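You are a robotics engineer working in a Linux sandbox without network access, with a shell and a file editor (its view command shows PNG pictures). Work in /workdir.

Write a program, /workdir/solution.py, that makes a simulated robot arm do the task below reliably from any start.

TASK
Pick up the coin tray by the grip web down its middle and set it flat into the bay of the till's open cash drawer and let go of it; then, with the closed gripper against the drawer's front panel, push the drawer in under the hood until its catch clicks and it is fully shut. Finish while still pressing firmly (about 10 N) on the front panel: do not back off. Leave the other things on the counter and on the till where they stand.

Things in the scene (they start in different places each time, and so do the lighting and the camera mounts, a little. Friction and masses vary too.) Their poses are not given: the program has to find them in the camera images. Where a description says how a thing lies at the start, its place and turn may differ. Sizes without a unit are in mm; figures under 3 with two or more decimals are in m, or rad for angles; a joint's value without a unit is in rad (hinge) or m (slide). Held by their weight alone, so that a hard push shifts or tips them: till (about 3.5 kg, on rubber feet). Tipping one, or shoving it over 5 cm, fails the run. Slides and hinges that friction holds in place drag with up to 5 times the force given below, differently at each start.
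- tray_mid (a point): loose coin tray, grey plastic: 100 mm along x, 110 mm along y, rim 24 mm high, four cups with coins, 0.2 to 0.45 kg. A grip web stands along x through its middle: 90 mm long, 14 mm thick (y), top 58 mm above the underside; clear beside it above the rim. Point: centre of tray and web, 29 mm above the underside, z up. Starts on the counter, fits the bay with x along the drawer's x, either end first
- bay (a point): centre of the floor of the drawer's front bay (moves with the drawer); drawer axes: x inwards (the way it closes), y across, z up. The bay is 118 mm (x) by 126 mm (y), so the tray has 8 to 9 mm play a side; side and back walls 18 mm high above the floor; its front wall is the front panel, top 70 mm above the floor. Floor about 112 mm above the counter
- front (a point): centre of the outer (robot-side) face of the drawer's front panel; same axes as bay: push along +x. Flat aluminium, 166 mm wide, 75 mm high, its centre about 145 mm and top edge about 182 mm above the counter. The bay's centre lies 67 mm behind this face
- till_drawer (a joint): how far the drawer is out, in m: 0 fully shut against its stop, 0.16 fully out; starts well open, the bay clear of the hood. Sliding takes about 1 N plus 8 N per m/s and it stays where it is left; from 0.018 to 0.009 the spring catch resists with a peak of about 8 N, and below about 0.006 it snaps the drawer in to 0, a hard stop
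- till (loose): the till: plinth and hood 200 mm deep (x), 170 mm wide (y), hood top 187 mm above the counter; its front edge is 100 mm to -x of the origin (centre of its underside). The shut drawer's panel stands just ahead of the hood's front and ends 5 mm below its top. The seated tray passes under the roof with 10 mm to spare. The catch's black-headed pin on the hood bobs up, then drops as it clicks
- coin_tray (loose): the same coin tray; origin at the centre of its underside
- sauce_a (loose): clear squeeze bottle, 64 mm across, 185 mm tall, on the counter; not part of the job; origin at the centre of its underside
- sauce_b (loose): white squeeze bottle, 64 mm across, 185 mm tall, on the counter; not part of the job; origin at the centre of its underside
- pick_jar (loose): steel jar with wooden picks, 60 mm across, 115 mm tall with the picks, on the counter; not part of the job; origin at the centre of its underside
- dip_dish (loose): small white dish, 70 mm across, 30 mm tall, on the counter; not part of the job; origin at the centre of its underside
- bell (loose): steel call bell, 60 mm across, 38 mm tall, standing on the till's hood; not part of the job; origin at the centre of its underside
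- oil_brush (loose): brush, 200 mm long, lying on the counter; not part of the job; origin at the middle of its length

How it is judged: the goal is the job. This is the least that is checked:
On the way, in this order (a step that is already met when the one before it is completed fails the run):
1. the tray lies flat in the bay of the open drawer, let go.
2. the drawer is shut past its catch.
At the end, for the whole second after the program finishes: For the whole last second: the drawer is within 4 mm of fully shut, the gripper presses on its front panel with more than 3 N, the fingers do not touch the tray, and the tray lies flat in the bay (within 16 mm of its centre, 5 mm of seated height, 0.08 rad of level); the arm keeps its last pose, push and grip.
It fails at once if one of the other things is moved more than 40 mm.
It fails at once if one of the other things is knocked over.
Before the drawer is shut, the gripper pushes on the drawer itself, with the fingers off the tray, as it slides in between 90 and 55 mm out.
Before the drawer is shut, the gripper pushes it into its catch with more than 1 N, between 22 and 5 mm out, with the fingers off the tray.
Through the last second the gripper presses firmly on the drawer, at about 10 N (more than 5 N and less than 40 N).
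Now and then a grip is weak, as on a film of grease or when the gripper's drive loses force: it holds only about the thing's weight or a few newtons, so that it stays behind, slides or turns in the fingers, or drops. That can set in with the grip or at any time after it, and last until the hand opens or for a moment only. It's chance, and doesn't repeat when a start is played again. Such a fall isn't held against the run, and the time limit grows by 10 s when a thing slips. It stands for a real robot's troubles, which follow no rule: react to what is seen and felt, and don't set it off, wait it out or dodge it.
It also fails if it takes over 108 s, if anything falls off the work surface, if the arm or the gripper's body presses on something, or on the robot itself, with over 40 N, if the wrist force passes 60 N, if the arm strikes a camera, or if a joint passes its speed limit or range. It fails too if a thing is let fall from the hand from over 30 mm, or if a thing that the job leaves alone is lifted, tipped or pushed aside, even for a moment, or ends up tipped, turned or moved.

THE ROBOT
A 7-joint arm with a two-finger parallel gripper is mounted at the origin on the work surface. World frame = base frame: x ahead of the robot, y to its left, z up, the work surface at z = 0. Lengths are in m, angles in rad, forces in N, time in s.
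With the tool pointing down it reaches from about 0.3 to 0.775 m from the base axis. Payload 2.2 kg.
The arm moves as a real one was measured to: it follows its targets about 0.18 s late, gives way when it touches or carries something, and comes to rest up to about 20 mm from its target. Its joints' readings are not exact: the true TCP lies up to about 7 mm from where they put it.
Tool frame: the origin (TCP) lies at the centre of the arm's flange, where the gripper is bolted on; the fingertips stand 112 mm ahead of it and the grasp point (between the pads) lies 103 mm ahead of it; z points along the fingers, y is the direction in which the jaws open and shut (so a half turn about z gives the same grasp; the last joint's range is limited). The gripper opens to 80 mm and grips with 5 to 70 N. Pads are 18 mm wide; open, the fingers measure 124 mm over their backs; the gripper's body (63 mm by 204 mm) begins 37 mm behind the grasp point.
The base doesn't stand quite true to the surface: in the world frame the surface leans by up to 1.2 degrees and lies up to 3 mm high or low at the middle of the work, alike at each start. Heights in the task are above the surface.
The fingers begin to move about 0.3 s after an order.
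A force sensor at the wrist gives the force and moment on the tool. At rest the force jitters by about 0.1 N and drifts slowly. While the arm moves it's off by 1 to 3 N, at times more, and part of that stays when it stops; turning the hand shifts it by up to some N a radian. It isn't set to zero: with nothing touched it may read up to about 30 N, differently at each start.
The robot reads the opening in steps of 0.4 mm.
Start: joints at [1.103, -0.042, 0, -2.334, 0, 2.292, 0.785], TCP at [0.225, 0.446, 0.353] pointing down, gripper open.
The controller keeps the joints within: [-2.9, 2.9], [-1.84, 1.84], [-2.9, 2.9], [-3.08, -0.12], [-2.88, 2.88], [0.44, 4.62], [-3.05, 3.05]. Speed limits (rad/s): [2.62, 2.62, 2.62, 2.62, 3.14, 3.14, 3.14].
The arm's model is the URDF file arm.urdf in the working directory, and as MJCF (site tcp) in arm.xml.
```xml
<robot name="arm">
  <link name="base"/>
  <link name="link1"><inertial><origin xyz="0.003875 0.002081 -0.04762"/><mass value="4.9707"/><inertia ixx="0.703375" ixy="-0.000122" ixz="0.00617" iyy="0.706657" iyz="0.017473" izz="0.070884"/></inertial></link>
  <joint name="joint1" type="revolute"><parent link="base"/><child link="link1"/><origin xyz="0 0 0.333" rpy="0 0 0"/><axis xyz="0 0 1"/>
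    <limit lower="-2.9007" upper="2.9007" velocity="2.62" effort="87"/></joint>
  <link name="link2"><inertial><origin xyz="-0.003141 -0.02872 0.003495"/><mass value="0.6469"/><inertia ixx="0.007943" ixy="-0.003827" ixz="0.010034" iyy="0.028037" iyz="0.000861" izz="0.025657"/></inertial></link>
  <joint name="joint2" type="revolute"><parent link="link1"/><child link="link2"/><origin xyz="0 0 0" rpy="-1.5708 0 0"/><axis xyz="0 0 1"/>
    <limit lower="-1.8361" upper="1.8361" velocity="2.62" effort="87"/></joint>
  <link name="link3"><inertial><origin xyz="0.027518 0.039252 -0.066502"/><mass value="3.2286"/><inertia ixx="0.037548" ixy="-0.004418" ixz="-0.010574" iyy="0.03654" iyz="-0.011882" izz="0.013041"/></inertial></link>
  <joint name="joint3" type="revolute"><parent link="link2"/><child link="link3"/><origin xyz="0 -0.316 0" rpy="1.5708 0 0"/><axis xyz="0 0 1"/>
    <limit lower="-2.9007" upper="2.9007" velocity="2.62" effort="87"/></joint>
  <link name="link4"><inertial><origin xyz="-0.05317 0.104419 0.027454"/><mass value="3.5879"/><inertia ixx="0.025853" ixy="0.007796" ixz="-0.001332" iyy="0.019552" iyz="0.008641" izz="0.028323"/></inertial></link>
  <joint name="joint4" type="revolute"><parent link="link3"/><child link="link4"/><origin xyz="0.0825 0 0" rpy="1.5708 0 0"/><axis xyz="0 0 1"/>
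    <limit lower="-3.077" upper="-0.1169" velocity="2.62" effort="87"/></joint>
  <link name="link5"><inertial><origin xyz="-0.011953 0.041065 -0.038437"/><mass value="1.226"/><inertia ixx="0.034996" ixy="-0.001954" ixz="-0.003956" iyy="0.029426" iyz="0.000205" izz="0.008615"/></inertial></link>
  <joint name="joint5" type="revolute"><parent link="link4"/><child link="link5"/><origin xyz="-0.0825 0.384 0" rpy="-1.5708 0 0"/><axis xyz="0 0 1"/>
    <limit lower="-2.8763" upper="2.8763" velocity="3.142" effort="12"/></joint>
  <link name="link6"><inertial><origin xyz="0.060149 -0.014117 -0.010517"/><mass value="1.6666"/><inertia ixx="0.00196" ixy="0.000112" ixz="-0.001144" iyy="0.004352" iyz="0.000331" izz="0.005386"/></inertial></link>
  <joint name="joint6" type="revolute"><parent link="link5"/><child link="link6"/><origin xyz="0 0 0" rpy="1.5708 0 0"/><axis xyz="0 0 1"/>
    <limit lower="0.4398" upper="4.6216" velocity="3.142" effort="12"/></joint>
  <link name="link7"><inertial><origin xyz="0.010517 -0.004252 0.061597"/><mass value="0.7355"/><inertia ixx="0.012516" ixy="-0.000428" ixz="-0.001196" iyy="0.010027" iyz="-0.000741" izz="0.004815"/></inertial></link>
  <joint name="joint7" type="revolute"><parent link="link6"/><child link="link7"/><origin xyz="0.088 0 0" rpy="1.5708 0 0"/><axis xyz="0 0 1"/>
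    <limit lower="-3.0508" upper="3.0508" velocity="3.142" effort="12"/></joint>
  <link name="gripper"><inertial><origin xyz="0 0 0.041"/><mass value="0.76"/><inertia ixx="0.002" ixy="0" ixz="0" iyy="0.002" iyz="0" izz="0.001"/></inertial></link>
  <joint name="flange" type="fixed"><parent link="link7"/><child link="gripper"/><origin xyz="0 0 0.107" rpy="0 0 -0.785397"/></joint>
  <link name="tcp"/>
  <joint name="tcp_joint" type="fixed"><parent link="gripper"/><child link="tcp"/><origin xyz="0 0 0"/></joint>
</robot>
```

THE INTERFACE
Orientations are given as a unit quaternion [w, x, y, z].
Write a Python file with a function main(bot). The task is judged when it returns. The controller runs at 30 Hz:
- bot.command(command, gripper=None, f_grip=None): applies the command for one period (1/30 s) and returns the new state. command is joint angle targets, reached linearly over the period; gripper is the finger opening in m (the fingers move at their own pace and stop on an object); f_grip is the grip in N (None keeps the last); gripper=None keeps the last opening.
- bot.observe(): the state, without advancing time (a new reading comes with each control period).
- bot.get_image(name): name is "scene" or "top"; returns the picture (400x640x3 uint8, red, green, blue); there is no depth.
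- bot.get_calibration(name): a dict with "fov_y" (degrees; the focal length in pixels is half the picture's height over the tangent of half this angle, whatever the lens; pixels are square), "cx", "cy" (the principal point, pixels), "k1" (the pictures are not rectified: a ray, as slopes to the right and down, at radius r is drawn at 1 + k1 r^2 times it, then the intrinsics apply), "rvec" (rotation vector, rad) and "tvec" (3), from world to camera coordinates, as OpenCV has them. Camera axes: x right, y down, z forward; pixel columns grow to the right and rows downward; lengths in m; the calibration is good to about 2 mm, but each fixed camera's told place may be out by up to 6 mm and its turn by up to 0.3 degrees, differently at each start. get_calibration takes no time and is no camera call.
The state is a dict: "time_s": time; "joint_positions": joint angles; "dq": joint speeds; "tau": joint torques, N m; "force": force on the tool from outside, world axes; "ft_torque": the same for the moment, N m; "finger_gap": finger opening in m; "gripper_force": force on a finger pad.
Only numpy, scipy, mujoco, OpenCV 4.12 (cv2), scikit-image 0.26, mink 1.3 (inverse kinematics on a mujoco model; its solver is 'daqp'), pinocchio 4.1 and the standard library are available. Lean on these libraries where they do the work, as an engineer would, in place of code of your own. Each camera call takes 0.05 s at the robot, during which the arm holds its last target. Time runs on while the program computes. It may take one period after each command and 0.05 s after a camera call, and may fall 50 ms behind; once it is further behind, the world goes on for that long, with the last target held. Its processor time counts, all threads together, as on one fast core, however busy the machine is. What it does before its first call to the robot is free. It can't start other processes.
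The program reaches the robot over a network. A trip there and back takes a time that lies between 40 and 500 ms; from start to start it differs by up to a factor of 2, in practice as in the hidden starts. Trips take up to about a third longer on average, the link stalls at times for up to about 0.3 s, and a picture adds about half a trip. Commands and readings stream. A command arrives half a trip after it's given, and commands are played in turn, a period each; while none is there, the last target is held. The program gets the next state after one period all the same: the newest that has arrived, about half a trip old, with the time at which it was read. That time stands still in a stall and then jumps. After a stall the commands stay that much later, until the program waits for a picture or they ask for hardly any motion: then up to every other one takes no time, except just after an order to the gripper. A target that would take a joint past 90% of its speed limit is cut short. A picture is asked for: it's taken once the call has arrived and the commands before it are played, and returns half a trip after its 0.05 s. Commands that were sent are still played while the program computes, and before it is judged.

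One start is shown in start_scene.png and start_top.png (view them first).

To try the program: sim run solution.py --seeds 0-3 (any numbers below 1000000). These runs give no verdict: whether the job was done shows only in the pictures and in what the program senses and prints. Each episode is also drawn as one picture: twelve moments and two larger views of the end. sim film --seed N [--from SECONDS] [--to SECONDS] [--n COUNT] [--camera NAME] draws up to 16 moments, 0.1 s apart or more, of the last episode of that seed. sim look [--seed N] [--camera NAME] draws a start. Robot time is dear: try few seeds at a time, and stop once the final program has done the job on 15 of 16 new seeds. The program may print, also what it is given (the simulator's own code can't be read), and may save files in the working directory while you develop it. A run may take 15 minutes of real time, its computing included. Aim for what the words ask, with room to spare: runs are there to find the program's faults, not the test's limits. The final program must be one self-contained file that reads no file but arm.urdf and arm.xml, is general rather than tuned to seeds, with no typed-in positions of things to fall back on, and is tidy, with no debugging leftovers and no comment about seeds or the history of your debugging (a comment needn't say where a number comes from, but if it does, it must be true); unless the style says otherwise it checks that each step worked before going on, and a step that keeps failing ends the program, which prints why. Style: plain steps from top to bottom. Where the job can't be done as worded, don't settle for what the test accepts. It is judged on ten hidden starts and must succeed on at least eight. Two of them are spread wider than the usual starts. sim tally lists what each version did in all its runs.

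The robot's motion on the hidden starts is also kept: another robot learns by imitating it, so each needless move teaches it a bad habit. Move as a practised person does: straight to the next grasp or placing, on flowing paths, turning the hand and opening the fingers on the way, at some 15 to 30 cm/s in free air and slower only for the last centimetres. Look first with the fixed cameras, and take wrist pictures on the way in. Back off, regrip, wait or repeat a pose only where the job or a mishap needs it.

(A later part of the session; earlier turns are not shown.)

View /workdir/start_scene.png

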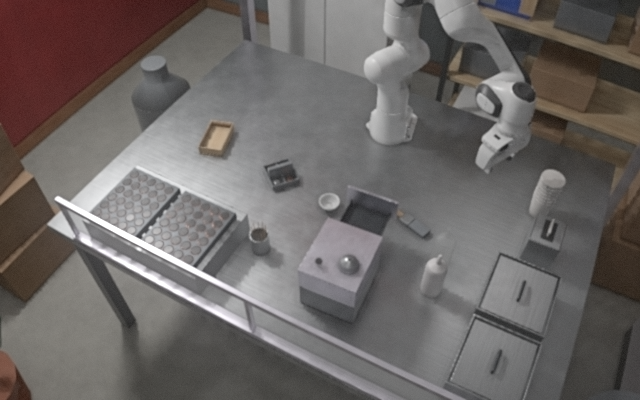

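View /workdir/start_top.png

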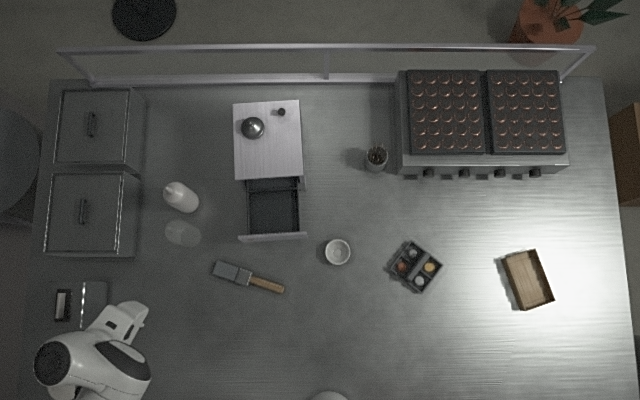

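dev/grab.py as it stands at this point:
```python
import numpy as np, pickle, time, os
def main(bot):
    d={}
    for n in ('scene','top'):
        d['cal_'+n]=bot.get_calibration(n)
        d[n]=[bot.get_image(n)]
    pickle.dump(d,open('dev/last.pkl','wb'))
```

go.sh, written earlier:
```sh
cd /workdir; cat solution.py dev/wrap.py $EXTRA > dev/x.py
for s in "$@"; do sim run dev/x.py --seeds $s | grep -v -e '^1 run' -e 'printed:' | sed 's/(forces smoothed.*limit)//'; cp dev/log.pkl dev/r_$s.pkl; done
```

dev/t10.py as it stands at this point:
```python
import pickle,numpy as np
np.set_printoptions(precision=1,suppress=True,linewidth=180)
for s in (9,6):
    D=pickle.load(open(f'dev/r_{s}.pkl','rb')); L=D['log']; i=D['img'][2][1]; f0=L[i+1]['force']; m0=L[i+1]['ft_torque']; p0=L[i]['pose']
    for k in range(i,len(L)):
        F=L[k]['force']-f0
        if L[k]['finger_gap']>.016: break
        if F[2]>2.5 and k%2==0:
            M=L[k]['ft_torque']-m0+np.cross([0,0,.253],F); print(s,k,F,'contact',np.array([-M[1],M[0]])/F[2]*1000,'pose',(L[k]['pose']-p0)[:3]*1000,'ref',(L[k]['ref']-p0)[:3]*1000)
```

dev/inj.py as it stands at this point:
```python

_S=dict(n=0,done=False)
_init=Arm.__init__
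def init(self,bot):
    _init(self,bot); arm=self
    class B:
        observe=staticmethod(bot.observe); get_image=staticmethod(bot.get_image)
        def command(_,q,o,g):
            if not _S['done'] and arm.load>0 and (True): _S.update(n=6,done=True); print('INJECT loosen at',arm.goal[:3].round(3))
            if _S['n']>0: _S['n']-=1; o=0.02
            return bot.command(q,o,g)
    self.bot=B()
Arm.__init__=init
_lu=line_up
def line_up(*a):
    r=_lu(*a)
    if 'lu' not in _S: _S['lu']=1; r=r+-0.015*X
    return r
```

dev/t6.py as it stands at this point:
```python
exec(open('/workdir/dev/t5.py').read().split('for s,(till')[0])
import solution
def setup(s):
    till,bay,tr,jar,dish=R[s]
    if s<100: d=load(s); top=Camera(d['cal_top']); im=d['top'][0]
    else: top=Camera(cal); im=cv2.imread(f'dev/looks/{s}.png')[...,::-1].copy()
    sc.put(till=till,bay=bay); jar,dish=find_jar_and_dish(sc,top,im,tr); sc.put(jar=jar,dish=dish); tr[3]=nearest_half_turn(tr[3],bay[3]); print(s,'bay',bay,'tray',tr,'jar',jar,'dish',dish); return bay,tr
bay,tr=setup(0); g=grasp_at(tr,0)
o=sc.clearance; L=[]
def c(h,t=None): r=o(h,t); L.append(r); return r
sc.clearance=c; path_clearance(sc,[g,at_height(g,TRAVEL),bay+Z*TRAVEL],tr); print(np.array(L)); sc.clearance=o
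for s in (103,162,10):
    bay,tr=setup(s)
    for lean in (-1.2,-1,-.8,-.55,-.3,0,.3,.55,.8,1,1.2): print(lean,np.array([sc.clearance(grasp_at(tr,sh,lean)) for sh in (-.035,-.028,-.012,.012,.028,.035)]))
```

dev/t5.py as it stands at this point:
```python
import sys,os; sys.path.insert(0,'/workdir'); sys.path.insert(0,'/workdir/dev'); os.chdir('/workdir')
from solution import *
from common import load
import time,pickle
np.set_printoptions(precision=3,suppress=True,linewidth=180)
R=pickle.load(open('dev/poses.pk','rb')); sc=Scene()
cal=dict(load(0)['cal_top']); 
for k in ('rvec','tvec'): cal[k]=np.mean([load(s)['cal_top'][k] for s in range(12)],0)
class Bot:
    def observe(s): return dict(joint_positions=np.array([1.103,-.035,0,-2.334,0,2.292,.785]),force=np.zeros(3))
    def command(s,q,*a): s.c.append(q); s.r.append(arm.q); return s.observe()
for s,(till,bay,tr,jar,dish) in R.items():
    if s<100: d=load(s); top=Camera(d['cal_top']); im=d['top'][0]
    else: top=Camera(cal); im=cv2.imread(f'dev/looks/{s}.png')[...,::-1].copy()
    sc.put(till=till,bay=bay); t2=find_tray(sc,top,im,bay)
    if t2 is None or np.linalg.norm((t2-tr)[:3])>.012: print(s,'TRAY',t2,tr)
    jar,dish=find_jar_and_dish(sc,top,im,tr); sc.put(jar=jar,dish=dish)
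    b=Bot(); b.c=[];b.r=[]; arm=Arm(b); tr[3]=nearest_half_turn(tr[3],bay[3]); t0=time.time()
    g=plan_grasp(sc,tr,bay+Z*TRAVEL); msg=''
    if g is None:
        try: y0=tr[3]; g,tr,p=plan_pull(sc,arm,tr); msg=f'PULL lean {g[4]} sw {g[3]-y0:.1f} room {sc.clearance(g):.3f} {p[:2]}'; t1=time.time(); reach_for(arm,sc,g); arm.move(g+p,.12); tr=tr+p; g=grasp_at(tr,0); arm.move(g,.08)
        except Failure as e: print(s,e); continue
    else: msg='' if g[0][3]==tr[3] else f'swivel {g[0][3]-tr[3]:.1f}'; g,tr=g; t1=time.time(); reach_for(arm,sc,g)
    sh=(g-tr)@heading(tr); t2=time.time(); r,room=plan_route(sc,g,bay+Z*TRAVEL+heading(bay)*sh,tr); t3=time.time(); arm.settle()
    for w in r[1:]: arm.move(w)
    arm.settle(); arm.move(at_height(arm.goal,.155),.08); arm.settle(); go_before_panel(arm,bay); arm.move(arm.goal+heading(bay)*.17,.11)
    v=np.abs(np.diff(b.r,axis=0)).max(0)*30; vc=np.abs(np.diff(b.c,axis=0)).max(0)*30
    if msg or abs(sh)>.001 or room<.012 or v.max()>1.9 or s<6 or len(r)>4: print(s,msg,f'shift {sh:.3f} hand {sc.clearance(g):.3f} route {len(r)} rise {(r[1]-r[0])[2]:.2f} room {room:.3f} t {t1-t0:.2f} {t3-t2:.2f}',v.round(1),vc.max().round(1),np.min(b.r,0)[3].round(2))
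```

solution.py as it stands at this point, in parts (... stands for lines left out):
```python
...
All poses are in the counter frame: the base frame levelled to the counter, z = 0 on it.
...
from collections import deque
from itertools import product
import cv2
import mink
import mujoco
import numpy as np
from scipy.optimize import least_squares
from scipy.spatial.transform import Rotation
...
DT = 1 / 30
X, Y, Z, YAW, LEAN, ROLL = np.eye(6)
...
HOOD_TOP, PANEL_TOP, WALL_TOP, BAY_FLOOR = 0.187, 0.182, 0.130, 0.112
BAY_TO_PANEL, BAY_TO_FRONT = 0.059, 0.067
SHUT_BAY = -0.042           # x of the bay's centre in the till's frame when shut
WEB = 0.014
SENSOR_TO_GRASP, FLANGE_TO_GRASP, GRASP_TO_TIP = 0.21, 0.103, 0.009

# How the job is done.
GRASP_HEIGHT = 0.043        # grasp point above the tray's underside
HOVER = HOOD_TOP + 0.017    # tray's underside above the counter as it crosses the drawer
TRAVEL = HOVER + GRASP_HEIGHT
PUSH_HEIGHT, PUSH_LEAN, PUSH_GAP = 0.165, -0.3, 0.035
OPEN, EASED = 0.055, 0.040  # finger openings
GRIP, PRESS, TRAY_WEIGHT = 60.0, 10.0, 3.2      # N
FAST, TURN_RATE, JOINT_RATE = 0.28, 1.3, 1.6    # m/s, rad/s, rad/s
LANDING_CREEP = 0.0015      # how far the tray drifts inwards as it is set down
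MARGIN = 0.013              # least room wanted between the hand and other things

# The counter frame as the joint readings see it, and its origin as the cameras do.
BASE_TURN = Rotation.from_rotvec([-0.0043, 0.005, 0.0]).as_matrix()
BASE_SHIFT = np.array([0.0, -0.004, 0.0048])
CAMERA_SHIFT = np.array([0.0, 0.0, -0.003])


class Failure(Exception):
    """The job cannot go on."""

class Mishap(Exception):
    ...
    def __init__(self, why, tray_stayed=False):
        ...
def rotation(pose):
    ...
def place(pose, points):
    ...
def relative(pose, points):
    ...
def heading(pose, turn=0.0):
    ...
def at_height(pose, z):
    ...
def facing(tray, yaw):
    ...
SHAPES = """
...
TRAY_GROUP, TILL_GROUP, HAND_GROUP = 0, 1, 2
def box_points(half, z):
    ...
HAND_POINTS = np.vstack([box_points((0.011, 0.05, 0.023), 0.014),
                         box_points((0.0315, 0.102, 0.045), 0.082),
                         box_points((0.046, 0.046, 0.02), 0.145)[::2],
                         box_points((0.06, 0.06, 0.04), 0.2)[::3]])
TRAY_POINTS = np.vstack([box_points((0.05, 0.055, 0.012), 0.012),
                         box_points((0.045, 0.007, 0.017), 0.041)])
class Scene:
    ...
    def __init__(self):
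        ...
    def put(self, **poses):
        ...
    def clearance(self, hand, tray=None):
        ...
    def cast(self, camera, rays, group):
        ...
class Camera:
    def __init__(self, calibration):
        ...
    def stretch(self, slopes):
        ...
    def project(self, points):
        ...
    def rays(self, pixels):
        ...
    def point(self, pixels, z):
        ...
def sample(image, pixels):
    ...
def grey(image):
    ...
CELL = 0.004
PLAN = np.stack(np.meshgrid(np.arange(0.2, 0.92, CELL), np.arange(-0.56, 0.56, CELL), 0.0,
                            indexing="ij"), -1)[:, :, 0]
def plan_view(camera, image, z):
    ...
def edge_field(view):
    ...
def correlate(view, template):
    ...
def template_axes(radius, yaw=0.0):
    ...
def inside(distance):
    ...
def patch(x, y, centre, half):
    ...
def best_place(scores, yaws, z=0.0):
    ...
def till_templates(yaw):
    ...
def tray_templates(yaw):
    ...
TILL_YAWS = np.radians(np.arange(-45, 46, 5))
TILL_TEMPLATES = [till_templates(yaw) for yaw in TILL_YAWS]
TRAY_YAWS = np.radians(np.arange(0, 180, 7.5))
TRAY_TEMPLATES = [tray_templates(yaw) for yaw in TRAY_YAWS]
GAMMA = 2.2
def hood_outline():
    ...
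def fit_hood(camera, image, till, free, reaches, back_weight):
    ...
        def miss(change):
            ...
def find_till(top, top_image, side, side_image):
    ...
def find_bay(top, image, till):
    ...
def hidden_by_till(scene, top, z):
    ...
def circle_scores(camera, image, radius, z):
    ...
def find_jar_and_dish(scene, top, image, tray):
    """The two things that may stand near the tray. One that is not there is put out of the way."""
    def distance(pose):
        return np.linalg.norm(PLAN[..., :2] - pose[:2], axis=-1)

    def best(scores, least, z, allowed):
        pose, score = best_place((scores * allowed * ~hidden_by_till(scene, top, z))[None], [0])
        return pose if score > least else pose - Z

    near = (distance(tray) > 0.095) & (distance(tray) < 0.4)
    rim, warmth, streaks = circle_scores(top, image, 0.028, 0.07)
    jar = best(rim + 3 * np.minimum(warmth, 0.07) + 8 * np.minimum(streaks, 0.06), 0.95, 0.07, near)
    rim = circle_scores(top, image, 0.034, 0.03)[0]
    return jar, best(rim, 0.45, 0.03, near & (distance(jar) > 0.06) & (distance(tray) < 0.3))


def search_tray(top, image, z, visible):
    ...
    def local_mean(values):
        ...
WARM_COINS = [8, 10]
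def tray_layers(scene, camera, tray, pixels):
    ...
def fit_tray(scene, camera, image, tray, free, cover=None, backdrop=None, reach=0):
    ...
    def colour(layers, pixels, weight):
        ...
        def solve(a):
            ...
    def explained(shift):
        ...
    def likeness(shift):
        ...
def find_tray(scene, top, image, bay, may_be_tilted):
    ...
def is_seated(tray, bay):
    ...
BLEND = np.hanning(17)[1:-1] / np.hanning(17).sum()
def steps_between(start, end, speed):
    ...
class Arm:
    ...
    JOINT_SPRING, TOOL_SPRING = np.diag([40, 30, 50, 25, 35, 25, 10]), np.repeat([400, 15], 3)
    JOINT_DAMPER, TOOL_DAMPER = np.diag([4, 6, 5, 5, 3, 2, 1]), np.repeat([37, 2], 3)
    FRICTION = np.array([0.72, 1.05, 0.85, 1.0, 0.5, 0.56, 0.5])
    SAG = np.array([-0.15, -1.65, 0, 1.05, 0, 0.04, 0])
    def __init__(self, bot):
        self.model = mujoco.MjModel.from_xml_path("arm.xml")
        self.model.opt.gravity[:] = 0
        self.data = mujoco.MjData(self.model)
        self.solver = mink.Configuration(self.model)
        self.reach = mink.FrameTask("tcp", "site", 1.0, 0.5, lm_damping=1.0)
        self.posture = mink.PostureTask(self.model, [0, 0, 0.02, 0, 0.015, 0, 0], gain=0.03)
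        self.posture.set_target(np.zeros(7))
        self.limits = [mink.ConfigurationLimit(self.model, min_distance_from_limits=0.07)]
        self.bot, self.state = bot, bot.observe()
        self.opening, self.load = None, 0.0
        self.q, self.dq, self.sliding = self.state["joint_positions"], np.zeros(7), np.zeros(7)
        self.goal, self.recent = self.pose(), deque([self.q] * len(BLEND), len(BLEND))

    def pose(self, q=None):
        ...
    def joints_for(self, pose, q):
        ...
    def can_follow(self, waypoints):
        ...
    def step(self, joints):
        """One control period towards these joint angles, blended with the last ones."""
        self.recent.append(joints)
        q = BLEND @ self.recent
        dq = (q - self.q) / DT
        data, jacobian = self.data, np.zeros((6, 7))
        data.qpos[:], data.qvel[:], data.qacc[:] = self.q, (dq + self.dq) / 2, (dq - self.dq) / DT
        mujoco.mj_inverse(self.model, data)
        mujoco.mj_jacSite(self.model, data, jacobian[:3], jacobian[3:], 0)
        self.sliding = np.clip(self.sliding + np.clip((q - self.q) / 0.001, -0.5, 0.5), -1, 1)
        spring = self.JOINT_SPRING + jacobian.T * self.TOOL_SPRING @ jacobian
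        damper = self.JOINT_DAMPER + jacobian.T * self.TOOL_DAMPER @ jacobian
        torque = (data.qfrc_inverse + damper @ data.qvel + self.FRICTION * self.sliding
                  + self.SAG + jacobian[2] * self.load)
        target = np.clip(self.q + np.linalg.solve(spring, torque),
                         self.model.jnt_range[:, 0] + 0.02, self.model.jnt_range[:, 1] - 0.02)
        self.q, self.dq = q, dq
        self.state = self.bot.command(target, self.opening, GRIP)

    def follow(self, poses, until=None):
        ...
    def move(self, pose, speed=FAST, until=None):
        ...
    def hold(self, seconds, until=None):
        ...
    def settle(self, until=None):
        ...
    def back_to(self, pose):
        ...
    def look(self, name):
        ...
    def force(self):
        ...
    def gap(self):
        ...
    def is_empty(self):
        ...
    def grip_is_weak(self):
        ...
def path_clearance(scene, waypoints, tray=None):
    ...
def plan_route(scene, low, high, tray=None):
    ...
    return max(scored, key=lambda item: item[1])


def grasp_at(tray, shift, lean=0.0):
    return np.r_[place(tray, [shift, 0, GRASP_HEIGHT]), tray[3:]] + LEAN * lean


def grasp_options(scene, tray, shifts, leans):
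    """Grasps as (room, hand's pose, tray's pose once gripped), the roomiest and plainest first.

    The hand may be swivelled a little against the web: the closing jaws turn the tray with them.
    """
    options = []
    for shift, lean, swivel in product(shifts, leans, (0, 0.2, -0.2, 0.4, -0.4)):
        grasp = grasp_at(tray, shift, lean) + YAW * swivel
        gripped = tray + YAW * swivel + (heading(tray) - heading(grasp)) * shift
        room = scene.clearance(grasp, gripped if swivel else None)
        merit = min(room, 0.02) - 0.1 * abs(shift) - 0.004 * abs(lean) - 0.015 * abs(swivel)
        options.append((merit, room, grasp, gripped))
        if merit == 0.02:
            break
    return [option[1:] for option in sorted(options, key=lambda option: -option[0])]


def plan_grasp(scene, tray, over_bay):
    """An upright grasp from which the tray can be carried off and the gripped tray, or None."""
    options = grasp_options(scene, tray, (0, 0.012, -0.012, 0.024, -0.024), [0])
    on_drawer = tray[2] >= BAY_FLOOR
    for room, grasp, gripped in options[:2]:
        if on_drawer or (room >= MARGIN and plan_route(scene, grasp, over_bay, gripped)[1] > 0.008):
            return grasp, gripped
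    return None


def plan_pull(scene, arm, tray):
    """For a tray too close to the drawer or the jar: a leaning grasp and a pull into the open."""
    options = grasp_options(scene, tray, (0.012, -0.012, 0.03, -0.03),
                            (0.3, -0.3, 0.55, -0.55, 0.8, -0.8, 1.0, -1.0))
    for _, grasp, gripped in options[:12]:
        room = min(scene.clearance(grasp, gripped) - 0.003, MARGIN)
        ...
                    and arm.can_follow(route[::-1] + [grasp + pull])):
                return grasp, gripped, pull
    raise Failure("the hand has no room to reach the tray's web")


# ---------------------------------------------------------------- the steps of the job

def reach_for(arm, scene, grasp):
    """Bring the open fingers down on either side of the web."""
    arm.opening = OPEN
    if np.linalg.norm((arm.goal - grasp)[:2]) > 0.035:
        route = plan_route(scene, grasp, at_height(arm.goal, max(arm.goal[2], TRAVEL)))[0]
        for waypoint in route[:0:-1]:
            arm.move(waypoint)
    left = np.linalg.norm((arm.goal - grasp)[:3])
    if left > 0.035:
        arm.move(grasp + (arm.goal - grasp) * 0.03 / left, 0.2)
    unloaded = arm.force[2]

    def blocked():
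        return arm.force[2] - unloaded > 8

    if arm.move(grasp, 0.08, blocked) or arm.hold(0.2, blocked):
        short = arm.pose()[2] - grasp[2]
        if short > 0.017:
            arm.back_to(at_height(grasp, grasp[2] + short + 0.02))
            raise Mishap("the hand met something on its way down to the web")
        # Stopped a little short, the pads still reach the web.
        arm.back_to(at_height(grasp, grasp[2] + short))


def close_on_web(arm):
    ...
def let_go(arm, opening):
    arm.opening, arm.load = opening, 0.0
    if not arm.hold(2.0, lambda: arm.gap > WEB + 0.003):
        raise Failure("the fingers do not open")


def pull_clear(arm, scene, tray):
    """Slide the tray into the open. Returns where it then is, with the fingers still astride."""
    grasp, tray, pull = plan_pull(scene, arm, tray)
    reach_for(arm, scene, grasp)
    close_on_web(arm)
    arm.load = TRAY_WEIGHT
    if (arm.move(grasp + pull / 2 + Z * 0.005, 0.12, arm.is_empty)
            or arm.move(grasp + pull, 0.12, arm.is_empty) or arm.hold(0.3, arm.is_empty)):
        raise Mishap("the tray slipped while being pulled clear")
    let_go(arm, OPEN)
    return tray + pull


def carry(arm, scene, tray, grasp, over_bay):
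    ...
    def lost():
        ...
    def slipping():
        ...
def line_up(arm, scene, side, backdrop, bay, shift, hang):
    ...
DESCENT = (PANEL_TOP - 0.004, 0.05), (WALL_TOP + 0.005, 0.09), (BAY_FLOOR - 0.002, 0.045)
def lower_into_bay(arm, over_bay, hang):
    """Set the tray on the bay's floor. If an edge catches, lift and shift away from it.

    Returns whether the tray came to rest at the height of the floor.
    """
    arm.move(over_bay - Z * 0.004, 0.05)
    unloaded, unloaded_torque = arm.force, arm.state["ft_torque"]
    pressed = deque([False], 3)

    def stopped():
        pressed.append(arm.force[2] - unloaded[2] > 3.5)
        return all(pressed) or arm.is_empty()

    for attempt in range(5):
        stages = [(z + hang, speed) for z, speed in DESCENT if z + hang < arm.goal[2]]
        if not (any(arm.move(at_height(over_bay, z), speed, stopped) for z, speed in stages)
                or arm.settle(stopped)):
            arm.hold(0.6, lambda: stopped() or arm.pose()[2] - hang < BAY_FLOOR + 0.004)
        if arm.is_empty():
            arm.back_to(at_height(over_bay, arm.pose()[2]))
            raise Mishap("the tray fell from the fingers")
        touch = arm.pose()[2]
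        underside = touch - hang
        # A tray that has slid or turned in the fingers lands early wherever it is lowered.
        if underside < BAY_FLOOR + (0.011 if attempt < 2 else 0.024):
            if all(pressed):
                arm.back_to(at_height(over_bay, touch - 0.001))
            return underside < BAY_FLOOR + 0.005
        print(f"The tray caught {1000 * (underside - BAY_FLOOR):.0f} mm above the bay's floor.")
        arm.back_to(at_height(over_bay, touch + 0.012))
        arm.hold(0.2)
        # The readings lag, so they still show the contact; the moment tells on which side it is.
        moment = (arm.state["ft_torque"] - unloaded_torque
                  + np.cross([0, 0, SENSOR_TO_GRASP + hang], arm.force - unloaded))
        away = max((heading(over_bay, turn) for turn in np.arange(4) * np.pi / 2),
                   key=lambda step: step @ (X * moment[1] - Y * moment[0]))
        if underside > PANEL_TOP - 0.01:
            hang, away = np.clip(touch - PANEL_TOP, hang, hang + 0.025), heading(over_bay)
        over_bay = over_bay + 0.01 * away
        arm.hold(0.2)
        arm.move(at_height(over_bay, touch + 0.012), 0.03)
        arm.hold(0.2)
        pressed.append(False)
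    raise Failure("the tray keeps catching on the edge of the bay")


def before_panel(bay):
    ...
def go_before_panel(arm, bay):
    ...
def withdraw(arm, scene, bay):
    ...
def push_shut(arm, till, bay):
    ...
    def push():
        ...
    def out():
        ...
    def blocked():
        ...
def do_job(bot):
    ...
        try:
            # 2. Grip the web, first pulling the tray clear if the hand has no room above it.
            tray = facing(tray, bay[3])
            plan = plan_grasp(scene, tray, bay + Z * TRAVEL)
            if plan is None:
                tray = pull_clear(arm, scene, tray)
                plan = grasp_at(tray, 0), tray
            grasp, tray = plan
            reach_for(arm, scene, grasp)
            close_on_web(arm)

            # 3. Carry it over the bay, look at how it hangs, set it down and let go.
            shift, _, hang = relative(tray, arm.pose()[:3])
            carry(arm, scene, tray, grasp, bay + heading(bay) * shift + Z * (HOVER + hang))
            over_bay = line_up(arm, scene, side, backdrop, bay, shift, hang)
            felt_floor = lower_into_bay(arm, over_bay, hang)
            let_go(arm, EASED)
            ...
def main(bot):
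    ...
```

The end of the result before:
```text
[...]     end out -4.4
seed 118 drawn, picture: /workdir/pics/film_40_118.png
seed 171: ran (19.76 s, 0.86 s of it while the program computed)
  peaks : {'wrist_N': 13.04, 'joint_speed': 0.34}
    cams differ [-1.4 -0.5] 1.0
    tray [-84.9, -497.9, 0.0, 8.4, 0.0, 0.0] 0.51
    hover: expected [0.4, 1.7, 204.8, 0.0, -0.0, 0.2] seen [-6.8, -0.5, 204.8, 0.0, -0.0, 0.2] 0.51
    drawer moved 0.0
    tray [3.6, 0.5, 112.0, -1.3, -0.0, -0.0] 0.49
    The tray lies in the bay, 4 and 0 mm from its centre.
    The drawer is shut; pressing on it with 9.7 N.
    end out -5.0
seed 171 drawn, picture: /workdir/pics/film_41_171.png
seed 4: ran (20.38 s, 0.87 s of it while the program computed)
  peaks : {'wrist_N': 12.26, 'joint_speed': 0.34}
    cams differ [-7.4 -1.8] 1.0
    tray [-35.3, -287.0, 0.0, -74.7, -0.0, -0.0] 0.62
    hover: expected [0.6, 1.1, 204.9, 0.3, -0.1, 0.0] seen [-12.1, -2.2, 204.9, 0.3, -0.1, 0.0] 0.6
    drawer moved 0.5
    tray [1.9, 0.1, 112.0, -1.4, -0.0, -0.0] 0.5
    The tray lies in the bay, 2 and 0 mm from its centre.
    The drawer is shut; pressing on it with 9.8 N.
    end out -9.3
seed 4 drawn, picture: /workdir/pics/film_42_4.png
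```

```bash
cd /workdir; sim film --seed 128 --from 10.5 --to 21 --n 4 --camera scene; sed -i 's/for s in (9,6)/for s in (128,)/; s/k%2==0/k%4==0/' dev/t10.py; python dev/t10.py; python - <<'E'
import cv2
im=cv2.imread('/workdir/pics/film_39_128.png'); cv2.imwrite('/workdir/dev/t2.png',cv2.resize(im[820:1020,820:1060],None,fx=4,fy=4,interpolation=cv2.INTER_CUBIC))
E
```

View /workdir/dev/t2.png

```text
picture: /workdir/pics/part_0_128.png
```

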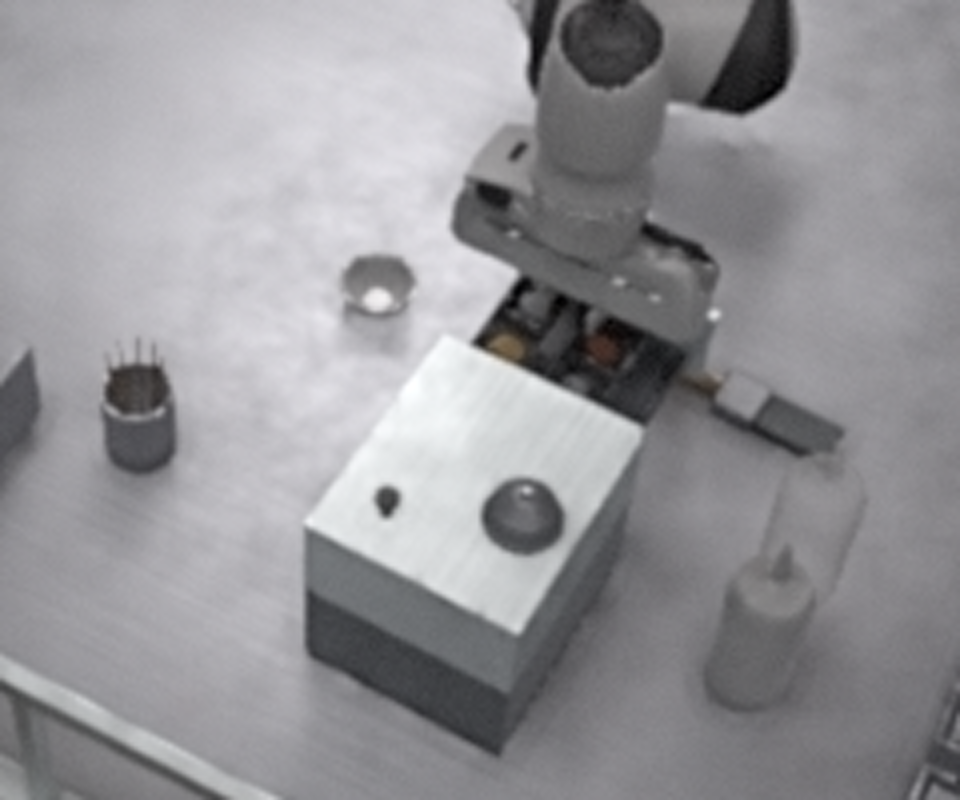

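```bash
cd /workdir; python - <<'E'
s=open('solution.py').read()
def rep(a,b):
    global s
    assert s.count(a)==1,(a,s.count(a)); s=s.replace(a,b)
def between(a,b,new):
    global s
    i=s.index(a); j=s.index(b,i); s=s[:i]+new+s[j:]
rep("np.array([0.0, -0.004, 0.0048])","np.array([0.003, -0.003, 0.0048])")
rep("GRIP, PRESS, TRAY_WEIGHT = 60.0, 10.0, 3.2      # N","GRIP, LIGHT_GRIP, PRESS, TRAY_WEIGHT = 60.0, 10.0, 10.0, 3.2    # N")
rep("self.opening, self.load = None, 0.0","self.opening, self.grip, self.load = None, GRIP, 0.0")
rep("self.opening, GRIP)","self.opening, self.grip)")
rep("    arm.opening, arm.load = opening, 0.0\n    if not arm.hold(2.0, lambda: arm.gap > WEB + 0.003):\n        raise Failure(\"the fingers do not open\")\n","    arm.opening, arm.load = opening, 0.0\n    if not arm.hold(2.0, lambda: arm.gap > WEB + 0.003):\n        raise Failure(\"the fingers do not open\")\n    arm.grip = GRIP\n")
between("        # A tray that has slid or turned","        arm.back_to(at_height(over_bay, touch + 0.012))",'''        if underside < BAY_FLOOR + 0.005:
            if all(pressed):
                arm.back_to(at_height(over_bay, touch - 0.001))
            return True
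        print(f"The tray touched {1000 * (underside - BAY_FLOOR):.0f} mm above the bay's floor.")
        on_panel = underside > PANEL_TOP - 0.012
        on_wall = abs(underside - WALL_TOP) < 0.004 and attempt < 2
        if not (on_panel or on_wall):
            # It has slid or turned in the fingers: in a light grip it can pivot down flat.
            arm.back_to(at_height(over_bay, touch))
            arm.grip = LIGHT_GRIP
            arm.hold(0.4)
            arm.move(at_height(over_bay, BAY_FLOOR + hang), 0.025,
                     lambda: arm.force[2] - unloaded[2] > 7)
            arm.settle()
            arm.back_to(at_height(over_bay, arm.pose()[2]))
            arm.hold(0.2)
            return False
''')
rep("        if underside > PANEL_TOP - 0.01:\n","        if on_panel:\n")
rep("the tray keeps catching on the edge of the bay","the tray keeps catching on the drawer's front panel")
open('solution.py','w').write(s)
E
sed -i 's/r=r+-0.015\*X/r=r+-0.02*Y/; s/arm.load>0 and (True)/arm.load>0 and ("lu" in _S and arm.goal[2]<0.19)/' dev/inj.py; EXTRA=dev/inj.py bash dev/go.sh 128
sed -i 's/r=r+-0.02\*Y/r=r+0/; s/and arm.goal\[2\]<0.19/and arm.goal[2]<0.22/; s/n=6,/n=3,/' dev/inj.py; EXTRA=dev/inj.py bash dev/go.sh 167
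```

```text
seed 128: ran (29.28 s, 1.25 s of it while the program computed)
  peaks : {'wrist_N': 12.61, 'joint_speed': 0.5}
    cams differ [-0.7  1.2] 1.0
    tray [46.9, -334.6, 0.0, 84.6, 0.0, 0.0] 0.65
    hover: expected [-0.7, 2.1, 202.3, -0.0, 0.2, 0.1] seen [-4.7, 5.4, 202.3, -0.0, 0.2, 0.1] 0.53
    INJECT loosen at [0.473 0.173 0.189]
    The tray touched 25 mm above the bay's floor.
    drawer moved 2.0
    tray [-2.0, -21.4, 122.7, -0.7, -1.9, -9.5] 0.39
    The tray is not in the bay; picking it up again.
    hover: expected [1.0, -0.4, 202.0, 0.3, 0.0, -0.3] seen [2.7, 3.1, 202.0, 0.3, 0.0, -0.3] 0.55
    drawer moved 0.5
    tray [-1.2, -2.0, 112.0, -1.0, 0.0, 0.0] 0.41
    The tray lies in the bay, -1 and -2 mm from its centre.
    The drawer is shut; pressing on it with 9.7 N.
    end out -0.4
seed 128 drawn, picture: /workdir/pics/film_43_128.png
seed 167: ran (21.07 s, 1.02 s of it while the program computed)
  peaks : {'wrist_N': 14.96, 'joint_speed': 0.28}
    cams differ [-2.7  0. ] 1.0
    tray [67.1, -162.2, 0.0, 67.9, 0.0, 0.0] 0.53
    hover: expected [-0.2, 0.9, 202.5, 0.1, 0.2, -0.0] seen [0.4, 1.4, 202.5, 0.1, 0.2, -0.0] 0.48
    INJECT loosen at [0.487 0.037 0.218]
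    The tray touched 59 mm above the bay's floor.
    Mishap: the tray fell from the fingers.
    drawer moved 0.0
    tray [-5.3, -0.2, 112.0, 5.5, 0.0, 0.0] 0.4
    The tray lies in the bay, -5 and -0 mm from its centre.
    The drawer is shut; pressing on it with 9.9 N.
    end out 0.9
seed 167 drawn, picture: /workdir/pics/film_44_167.png
```

```bash
cd /workdir; sim run solution.py --seeds 500-507 | sed 's/(forces smoothed.*limit)//' | grep -v printed:
```

```text
seed 500: ran (19.68 s, 0.86 s of it while the program computed)
  peaks : {'wrist_N': 16.93, 'joint_speed': 0.37}
    The tray lies in the bay, -0 and -1 mm from its centre.
    The drawer is shut; pressing on it with 12.2 N.
seed 501: ran (20.01 s, 0.8 s of it while the program computed)
  peaks : {'wrist_N': 12.83, 'joint_speed': 0.31}
    The tray lies in the bay, 1 and 1 mm from its centre.
    The drawer is shut; pressing on it with 8.9 N.
seed 502: ran (19.34 s, 0.87 s of it while the program computed)
  peaks : {'wrist_N': 15.72, 'joint_speed': 0.35}
    The tray lies in the bay, 1 and -1 mm from its centre.
    The drawer is shut; pressing on it with 12.1 N.
seed 503: ran (21.68 s, 0.94 s of it while the program computed)
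  peaks : {'wrist_N': 11.07, 'joint_speed': 0.34}
    The tray touched 8 mm above the bay's floor.
    The tray lies in the bay, -7 and -2 mm from its centre.
    The drawer is shut; pressing on it with 9.8 N.
seed 504: ran (18.81 s, 0.78 s of it while the program computed)
  peaks : {'wrist_N': 14.81, 'joint_speed': 0.37}
    The tray lies in the bay, -1 and -1 mm from its centre.
    The drawer is shut; pressing on it with 8.8 N.
seed 505: ran (20.53 s, 0.79 s of it while the program computed)
  peaks : {'wrist_N': 13.07, 'joint_speed': 0.37}
    The tray lies in the bay, 1 and 0 mm from its centre.
    The drawer is shut; pressing on it with 9.9 N.
seed 506: ran (2.58 s, 0.7 s of it while the program computed)
  peaks : {'wrist_N': 0.05, 'joint_speed': 0.0}
    Stopped: the hand has no room to reach the tray's web.
seed 507: ran (20.33 s, 0.87 s of it while the program computed)
  peaks : {'wrist_N': 11.18, 'joint_speed': 0.4}
    The tray lies in the bay, 0 and -3 mm from its centre.
    The drawer is shut; pressing on it with 9.5 N.
seed 500 drawn, picture: /workdir/pics/film_52_500.png
seed 501 drawn, picture: /workdir/pics/film_52_501.png
seed 502 drawn, picture: /workdir/pics/film_52_502.png
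seed 503 drawn, picture: /workdir/pics/film_52_503.png
seed 504 drawn, picture: /workdir/pics/film_52_504.png
seed 505 drawn, picture: /workdir/pics/film_52_505.png
seed 507 drawn, picture: /workdir/pics/film_52_507.png
8 run
```

```bash
cd /workdir; sim run dev/grab.py --seeds 506 | head -1; mv dev/last.pkl dev/s506.pkl; cat > dev/t12.py <<'E'
exec(open('/workdir/dev/t5.py').read().split('for s,(till')[0])
d=load(506); top=Camera(d['cal_top']); side=Camera(d['cal_scene']); im=d['top'][0]
till=find_till(top,im,side,d['scene'][0]); bay=find_bay(top,im,till); sc.put(till=till,bay=bay); tr=facing(find_tray(sc,top,im,bay,False),bay[3]); jar,dish=find_jar_and_dish(sc,top,im,tr); sc.put(jar=jar,dish=dish)
print(bay,tr,jar,dish,sep='\n')
cv2.imwrite('dev/t2.png',np.hstack([cv2.resize(im[80:320,240:480,::-1],None,fx=3.5,fy=3.5,interpolation=cv2.INTER_CUBIC),cv2.resize(d['scene'][0][100:340,200:440,::-1],None,fx=3.5,fy=3.5,interpolation=cv2.INTER_CUBIC)]))
b=Bot(); arm=Arm(b)
for r,g,t in grasp_options(sc,tr,(0,.012,-.012,.024,-.024),[0])[:3]: print('up',r,g-tr,plan_route(sc,g,bay+Z*TRAVEL,t)[1])
for r,g,t in grasp_options(sc,tr,(0.012, -0.012, 0.03, -0.03),(0.3, -0.3, 0.55, -0.55, 0.8, -0.8, 1.0, -1.0))[:14]:
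    ro,rr=plan_route(sc,g,at_height(arm.goal,TRAVEL)); print(round(r,3),g-tr,round(sc.clearance(g,t),3),round(rr,3),arm.can_follow(ro[::-1]))
E
OMP_NUM_THREADS=1 python dev/t12.py
```

View /workdir/dev/t2.png

```text
seed 506: ran (1.87 s)
[ 0.509 -0.004  0.    -0.073  0.     0.   ]
[ 0.485 -0.144  0.    -0.503 -0.    -0.   ]
[ 0.612 -0.16   0.     0.     0.     0.   ]
[ 0.392 -0.036 -1.     0.     0.     0.   ]
up 0.0011374477906435786 [0.    0.    0.043 0.    0.    0.   ] 0.0
up 0.0 [ 0.011 -0.006  0.043  0.     0.     0.   ] 0.0
up 0.0 [-0.011  0.006  0.043  0.     0.     0.   ] 0.0
0.0 [ 0.011 -0.006  0.043  0.     0.3    0.   ] 0.0 0.0 True
0.0 [ 0.011 -0.006  0.043  0.    -0.3    0.   ] 0.0 0.0 True
0.0 [-0.011  0.006  0.043  0.     0.3    0.   ] 0.0 0.0 True
0.0 [-0.011  0.006  0.043  0.    -0.3    0.   ] 0.0 0.0 True
0.0 [ 0.011 -0.006  0.043  0.     0.55   0.   ] 0.0 0.0 True
0.0 [ 0.011 -0.006  0.043  0.    -0.55   0.   ] 0.0 0.0 True
0.0 [-0.011  0.006  0.043  0.     0.55   0.   ] 0.0 0.0 True
0.0 [-0.011  0.006  0.043  0.    -0.55   0.   ] 0.0 0.0 False
0.0 [ 0.026 -0.014  0.043  0.     0.3    0.   ] 0.0 0.0 True
0.0 [ 0.026 -0.014  0.043  0.    -0.3    0.   ] 0.0 0.0 True
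0.0 [-0.026  0.014  0.043  0.     0.3    0.   ] 0.0 0.0 True
0.0 [-0.026  0.014  0.043  0.    -0.3    0.   ] 0.0 0.0 True
0.0 [ 0.011 -0.006  0.043  0.     0.8    0.   ] 0.0 0.0 True
0.0 [ 0.011 -0.006  0.043  0.    -0.8    0.   ] 0.0 0.0 False
```

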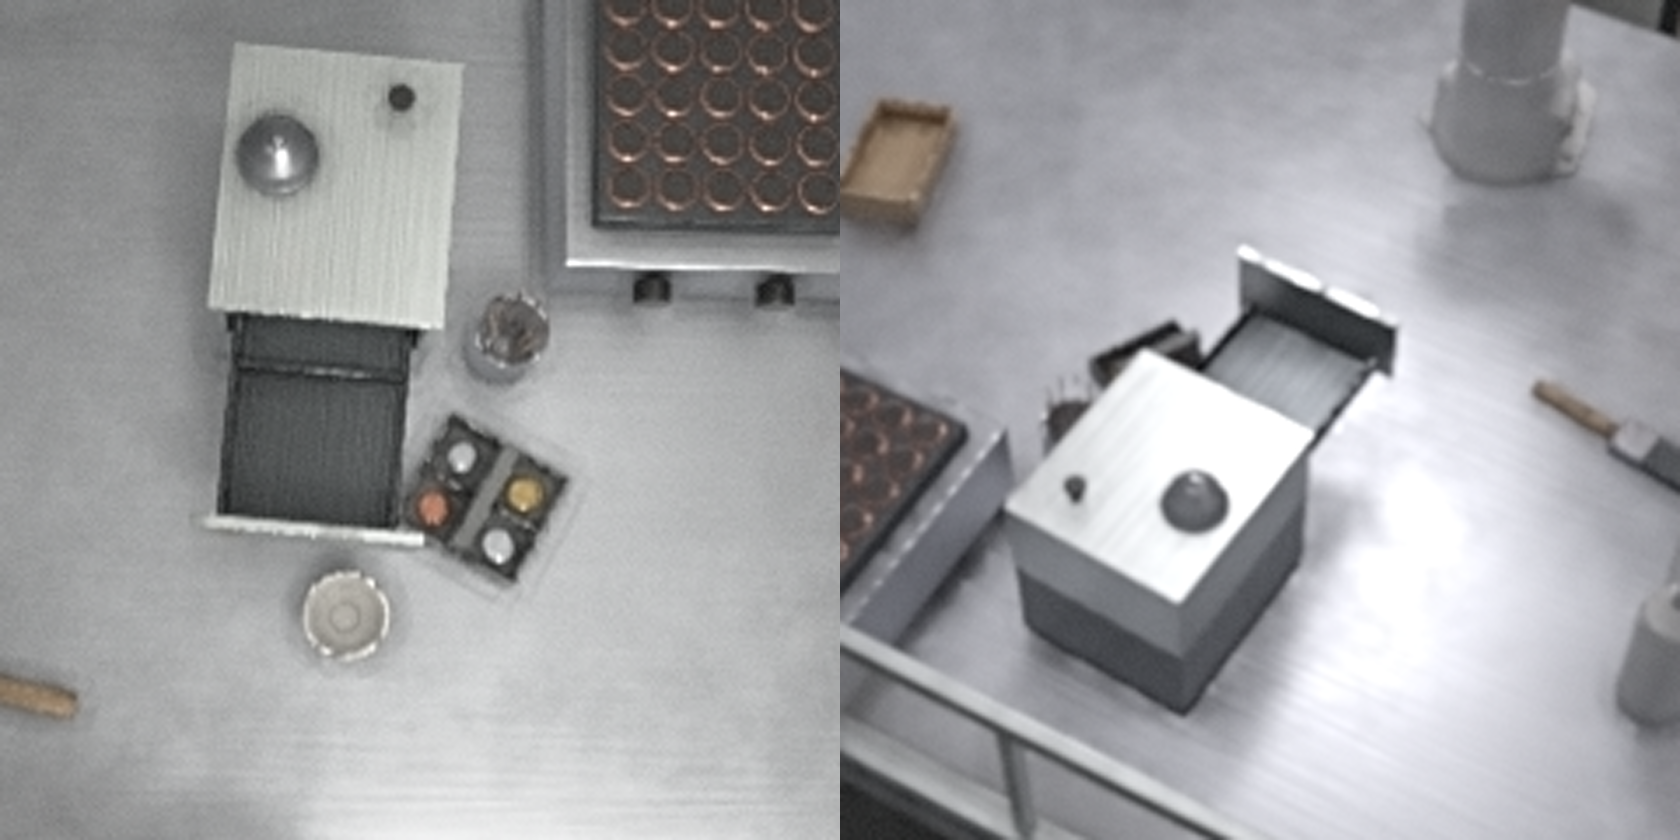

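```bash
cd /workdir; cp solution.py dev/v9.py; python - <<'E'
s=open('solution.py').read()
def rep(a,b):
    global s
    assert s.count(a)==1,(a,s.count(a)); s=s.replace(a,b)
def between(a,b,new):
    global s
    i=s.index(a); j=s.index(b,i); s=s[:i]+new+s[j:]
rep("OPEN, EASED = 0.055, 0.040  # finger openings","WIDE, OPEN, EASED = 0.080, 0.055, 0.040     # finger openings")
rep("best(rim, 0.45, 0.03","best(rim, 0.25, 0.03")
between("def grasp_options(","def plan_grasp(",'''def grasp_options(scene, tray, shifts, leans):
    """Grasps as (room, hand's pose, tray's pose once gripped), the roomiest and plainest first.

    The hand may stand swivelled against the web or to one side of it, as far as the wide jaws
    allow: in closing they turn the tray and draw it in.
    """
    options = []
    swivels = (0, 0.2, -0.2, 0.4, -0.4, 0.6, -0.6, 0.8, -0.8)
    for shift, lean, swivel, side in product(shifts, leans, swivels, (0, 1, -1)):
        spare = WIDE / 2 - 0.012 - WEB / 2 / np.cos(swivel) - 0.01 * abs(np.tan(swivel))
        if lean and abs(swivel) > 0.5:
            continue
        grasp = grasp_at(tray, shift, lean) + YAW * swivel
        drawn = heading(grasp, np.pi / 2) * side * spare
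        gripped = tray + YAW * swivel + (heading(tray) - heading(grasp)) * shift + drawn
        grasp = grasp + drawn
        room = scene.clearance(grasp)
        if room > 0 and (swivel or side):
            room = min(scene.clearance(grasp, pose) for pose in (gripped, (tray + gripped) / 2))
        oddness = 0.1 * abs(shift) + 0.004 * abs(lean) + 0.012 * abs(swivel) + 0.003 * abs(side)
        merit = min(room, 0.02) - oddness * (room > 0) - (room == 0)
        options.append((merit, room, grasp, gripped))
        if merit == 0.02:
            break
    return [option[1:] for option in sorted(options, key=lambda option: -option[0])]


''')
rep("merit = min(room, 0.02) - oddness * (room > 0) - (room == 0)","merit = min(room, 0.02) - oddness if room > 0.004 else -1.0")
rep("    for room, grasp, gripped in options[:2]:\n","    on_drawer = tray[2] >= BAY_FLOOR\n    for room, grasp, gripped in options[:4]:\n")
rep("[0])\n    on_drawer = tray[2] >= BAY_FLOOR\n    on_drawer","[0])\n    on_drawer")
rep("(0.3, -0.3, 0.55, -0.55, 0.8, -0.8, 1.0, -1.0))","(0, 0.3, -0.3, 0.55, -0.55, 0.8, -0.8, 1.0, -1.0))")
rep('''def reach_for(arm, scene, grasp):
    """Bring the open fingers down on either side of the web."""
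    arm.opening = OPEN
''','''def reach_for(arm, scene, grasp, tray, gripped):
    """Bring the open fingers down on either side of the web; wide if they are to shift the tray."""
    arm.opening = OPEN if np.allclose(tray, gripped) else WIDE
''')
rep('''    grasp, tray, pull = plan_pull(scene, arm, tray)
    reach_for(arm, scene, grasp)
''','''    grasp, gripped, pull = plan_pull(scene, arm, tray)
    reach_for(arm, scene, grasp, tray, gripped)
''')
rep("    return tray + pull\n","    return gripped + pull\n")
rep('''            grasp, tray = plan
            reach_for(arm, scene, grasp)
            close_on_web(arm)
''','''            grasp, gripped = plan
            reach_for(arm, scene, grasp, tray, gripped)
            tray = gripped
            close_on_web(arm)
''')
open('solution.py','w').write(s)
E
sed -i '/^for r,g,t in grasp_options(sc,tr,(0.012/,$d' dev/t12.py; echo 'print(plan_grasp(sc,tr,bay+Z*TRAVEL))' >> dev/t12.py; OMP_NUM_THREADS=1 python dev/t12.py
cat > dev/t13.py <<'E'
exec(open('/workdir/dev/t5.py').read().split('for s,(till')[0])
from collections import Counter
A=[]
for s,v in R.items():
    till,bay,tr=[np.r_[p,0] for p in v[:3]]
    if s<100: d=load(s); top=Camera(d['cal_top']); im=d['top'][0]
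    else: top=Camera(cal); im=cv2.imread(f'dev/looks/{s}.png')[...,::-1].copy()
    sc.put(till=till,bay=bay); jar,dish=find_jar_and_dish(sc,top,im,tr); A.append((till,bay,tr,jar,dish))
A=np.array(A); dd=lambda a,b:np.linalg.norm((a-b)[...,:2],axis=-1)
for i,j in ((0,2),(2,3),(2,4),(0,3),(1,3)): print(i,j,np.sort(dd(A[:,i],A[:,j]))[:4])
rs=np.random.RandomState(0); C=Counter(); n=0; T=0
while n<1500:
    i,j,k,l=rs.randint(len(A),size=4); till,bay=A[i,:2]; tr=A[j,2].copy(); tr[:2]+=rs.normal(0,.02,2); tr[3]=rs.uniform(0,3.14); jar=A[k,3]; dish=A[l,4]
    if dd(till,tr)<.215 or dd(tr,jar)<.123 or dd(tr,dish)<.128 or dd(till,jar)<.165 or dd(bay,jar)<.12: continue
    n+=1; sc.put(till=till,bay=bay,jar=jar,dish=dish); tr=facing(tr,bay[3]); arm=Arm(Bot()); t0=time.time()
    p=plan_grasp(sc,tr,bay+Z*TRAVEL)
    if p is not None: C['plain' if np.allclose(p[1],tr) else 'swivel/side']+=1
    else:
        try: g,t,pl=plan_pull(sc,arm,tr); C['pull' if sc.clearance(g)>.01 else 'pull tight']+=1
        except Failure: C['none']+=1; print('none',relative(bay,tr[:3])[:2],round(tr[3]-bay[3],2),relative(bay,jar[:3])[:2],relative(bay,dish[:3])[:2])
    T=max(T,time.time()-t0)
print(C,T)
E
OMP_NUM_THREADS=1 python dev/t13.py
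```

```text
[ 0.509 -0.004  0.    -0.073  0.     0.   ]
[ 0.485 -0.144  0.    -0.503 -0.    -0.   ]
[ 0.612 -0.16   0.     0.     0.     0.   ]
[ 0.392 -0.036  0.     0.     0.     0.   ]
up 0.005437452845706743 [-0.011  0.006  0.043 -0.8    0.     0.   ] 0.005437452845706743
up 0.008221548293003969 [-0.018  0.004  0.043 -0.8    0.     0.   ] 0.007359780709433809
up 0.0011374477906435786 [0.    0.    0.043 0.    0.    0.   ] 0.0
None
0 2 [0.201 0.207 0.236 0.264]
2 3 [0.127 0.13  0.132 0.133]
2 4 [0.117 0.123 0.13  0.132]
0 3 [0.152 0.152 0.154 0.155]
1 3 [0.137 0.156 0.163 0.173]
Counter({'plain': 1476, 'swivel/side': 21, 'pull': 3}) 0.36386561393737793
```

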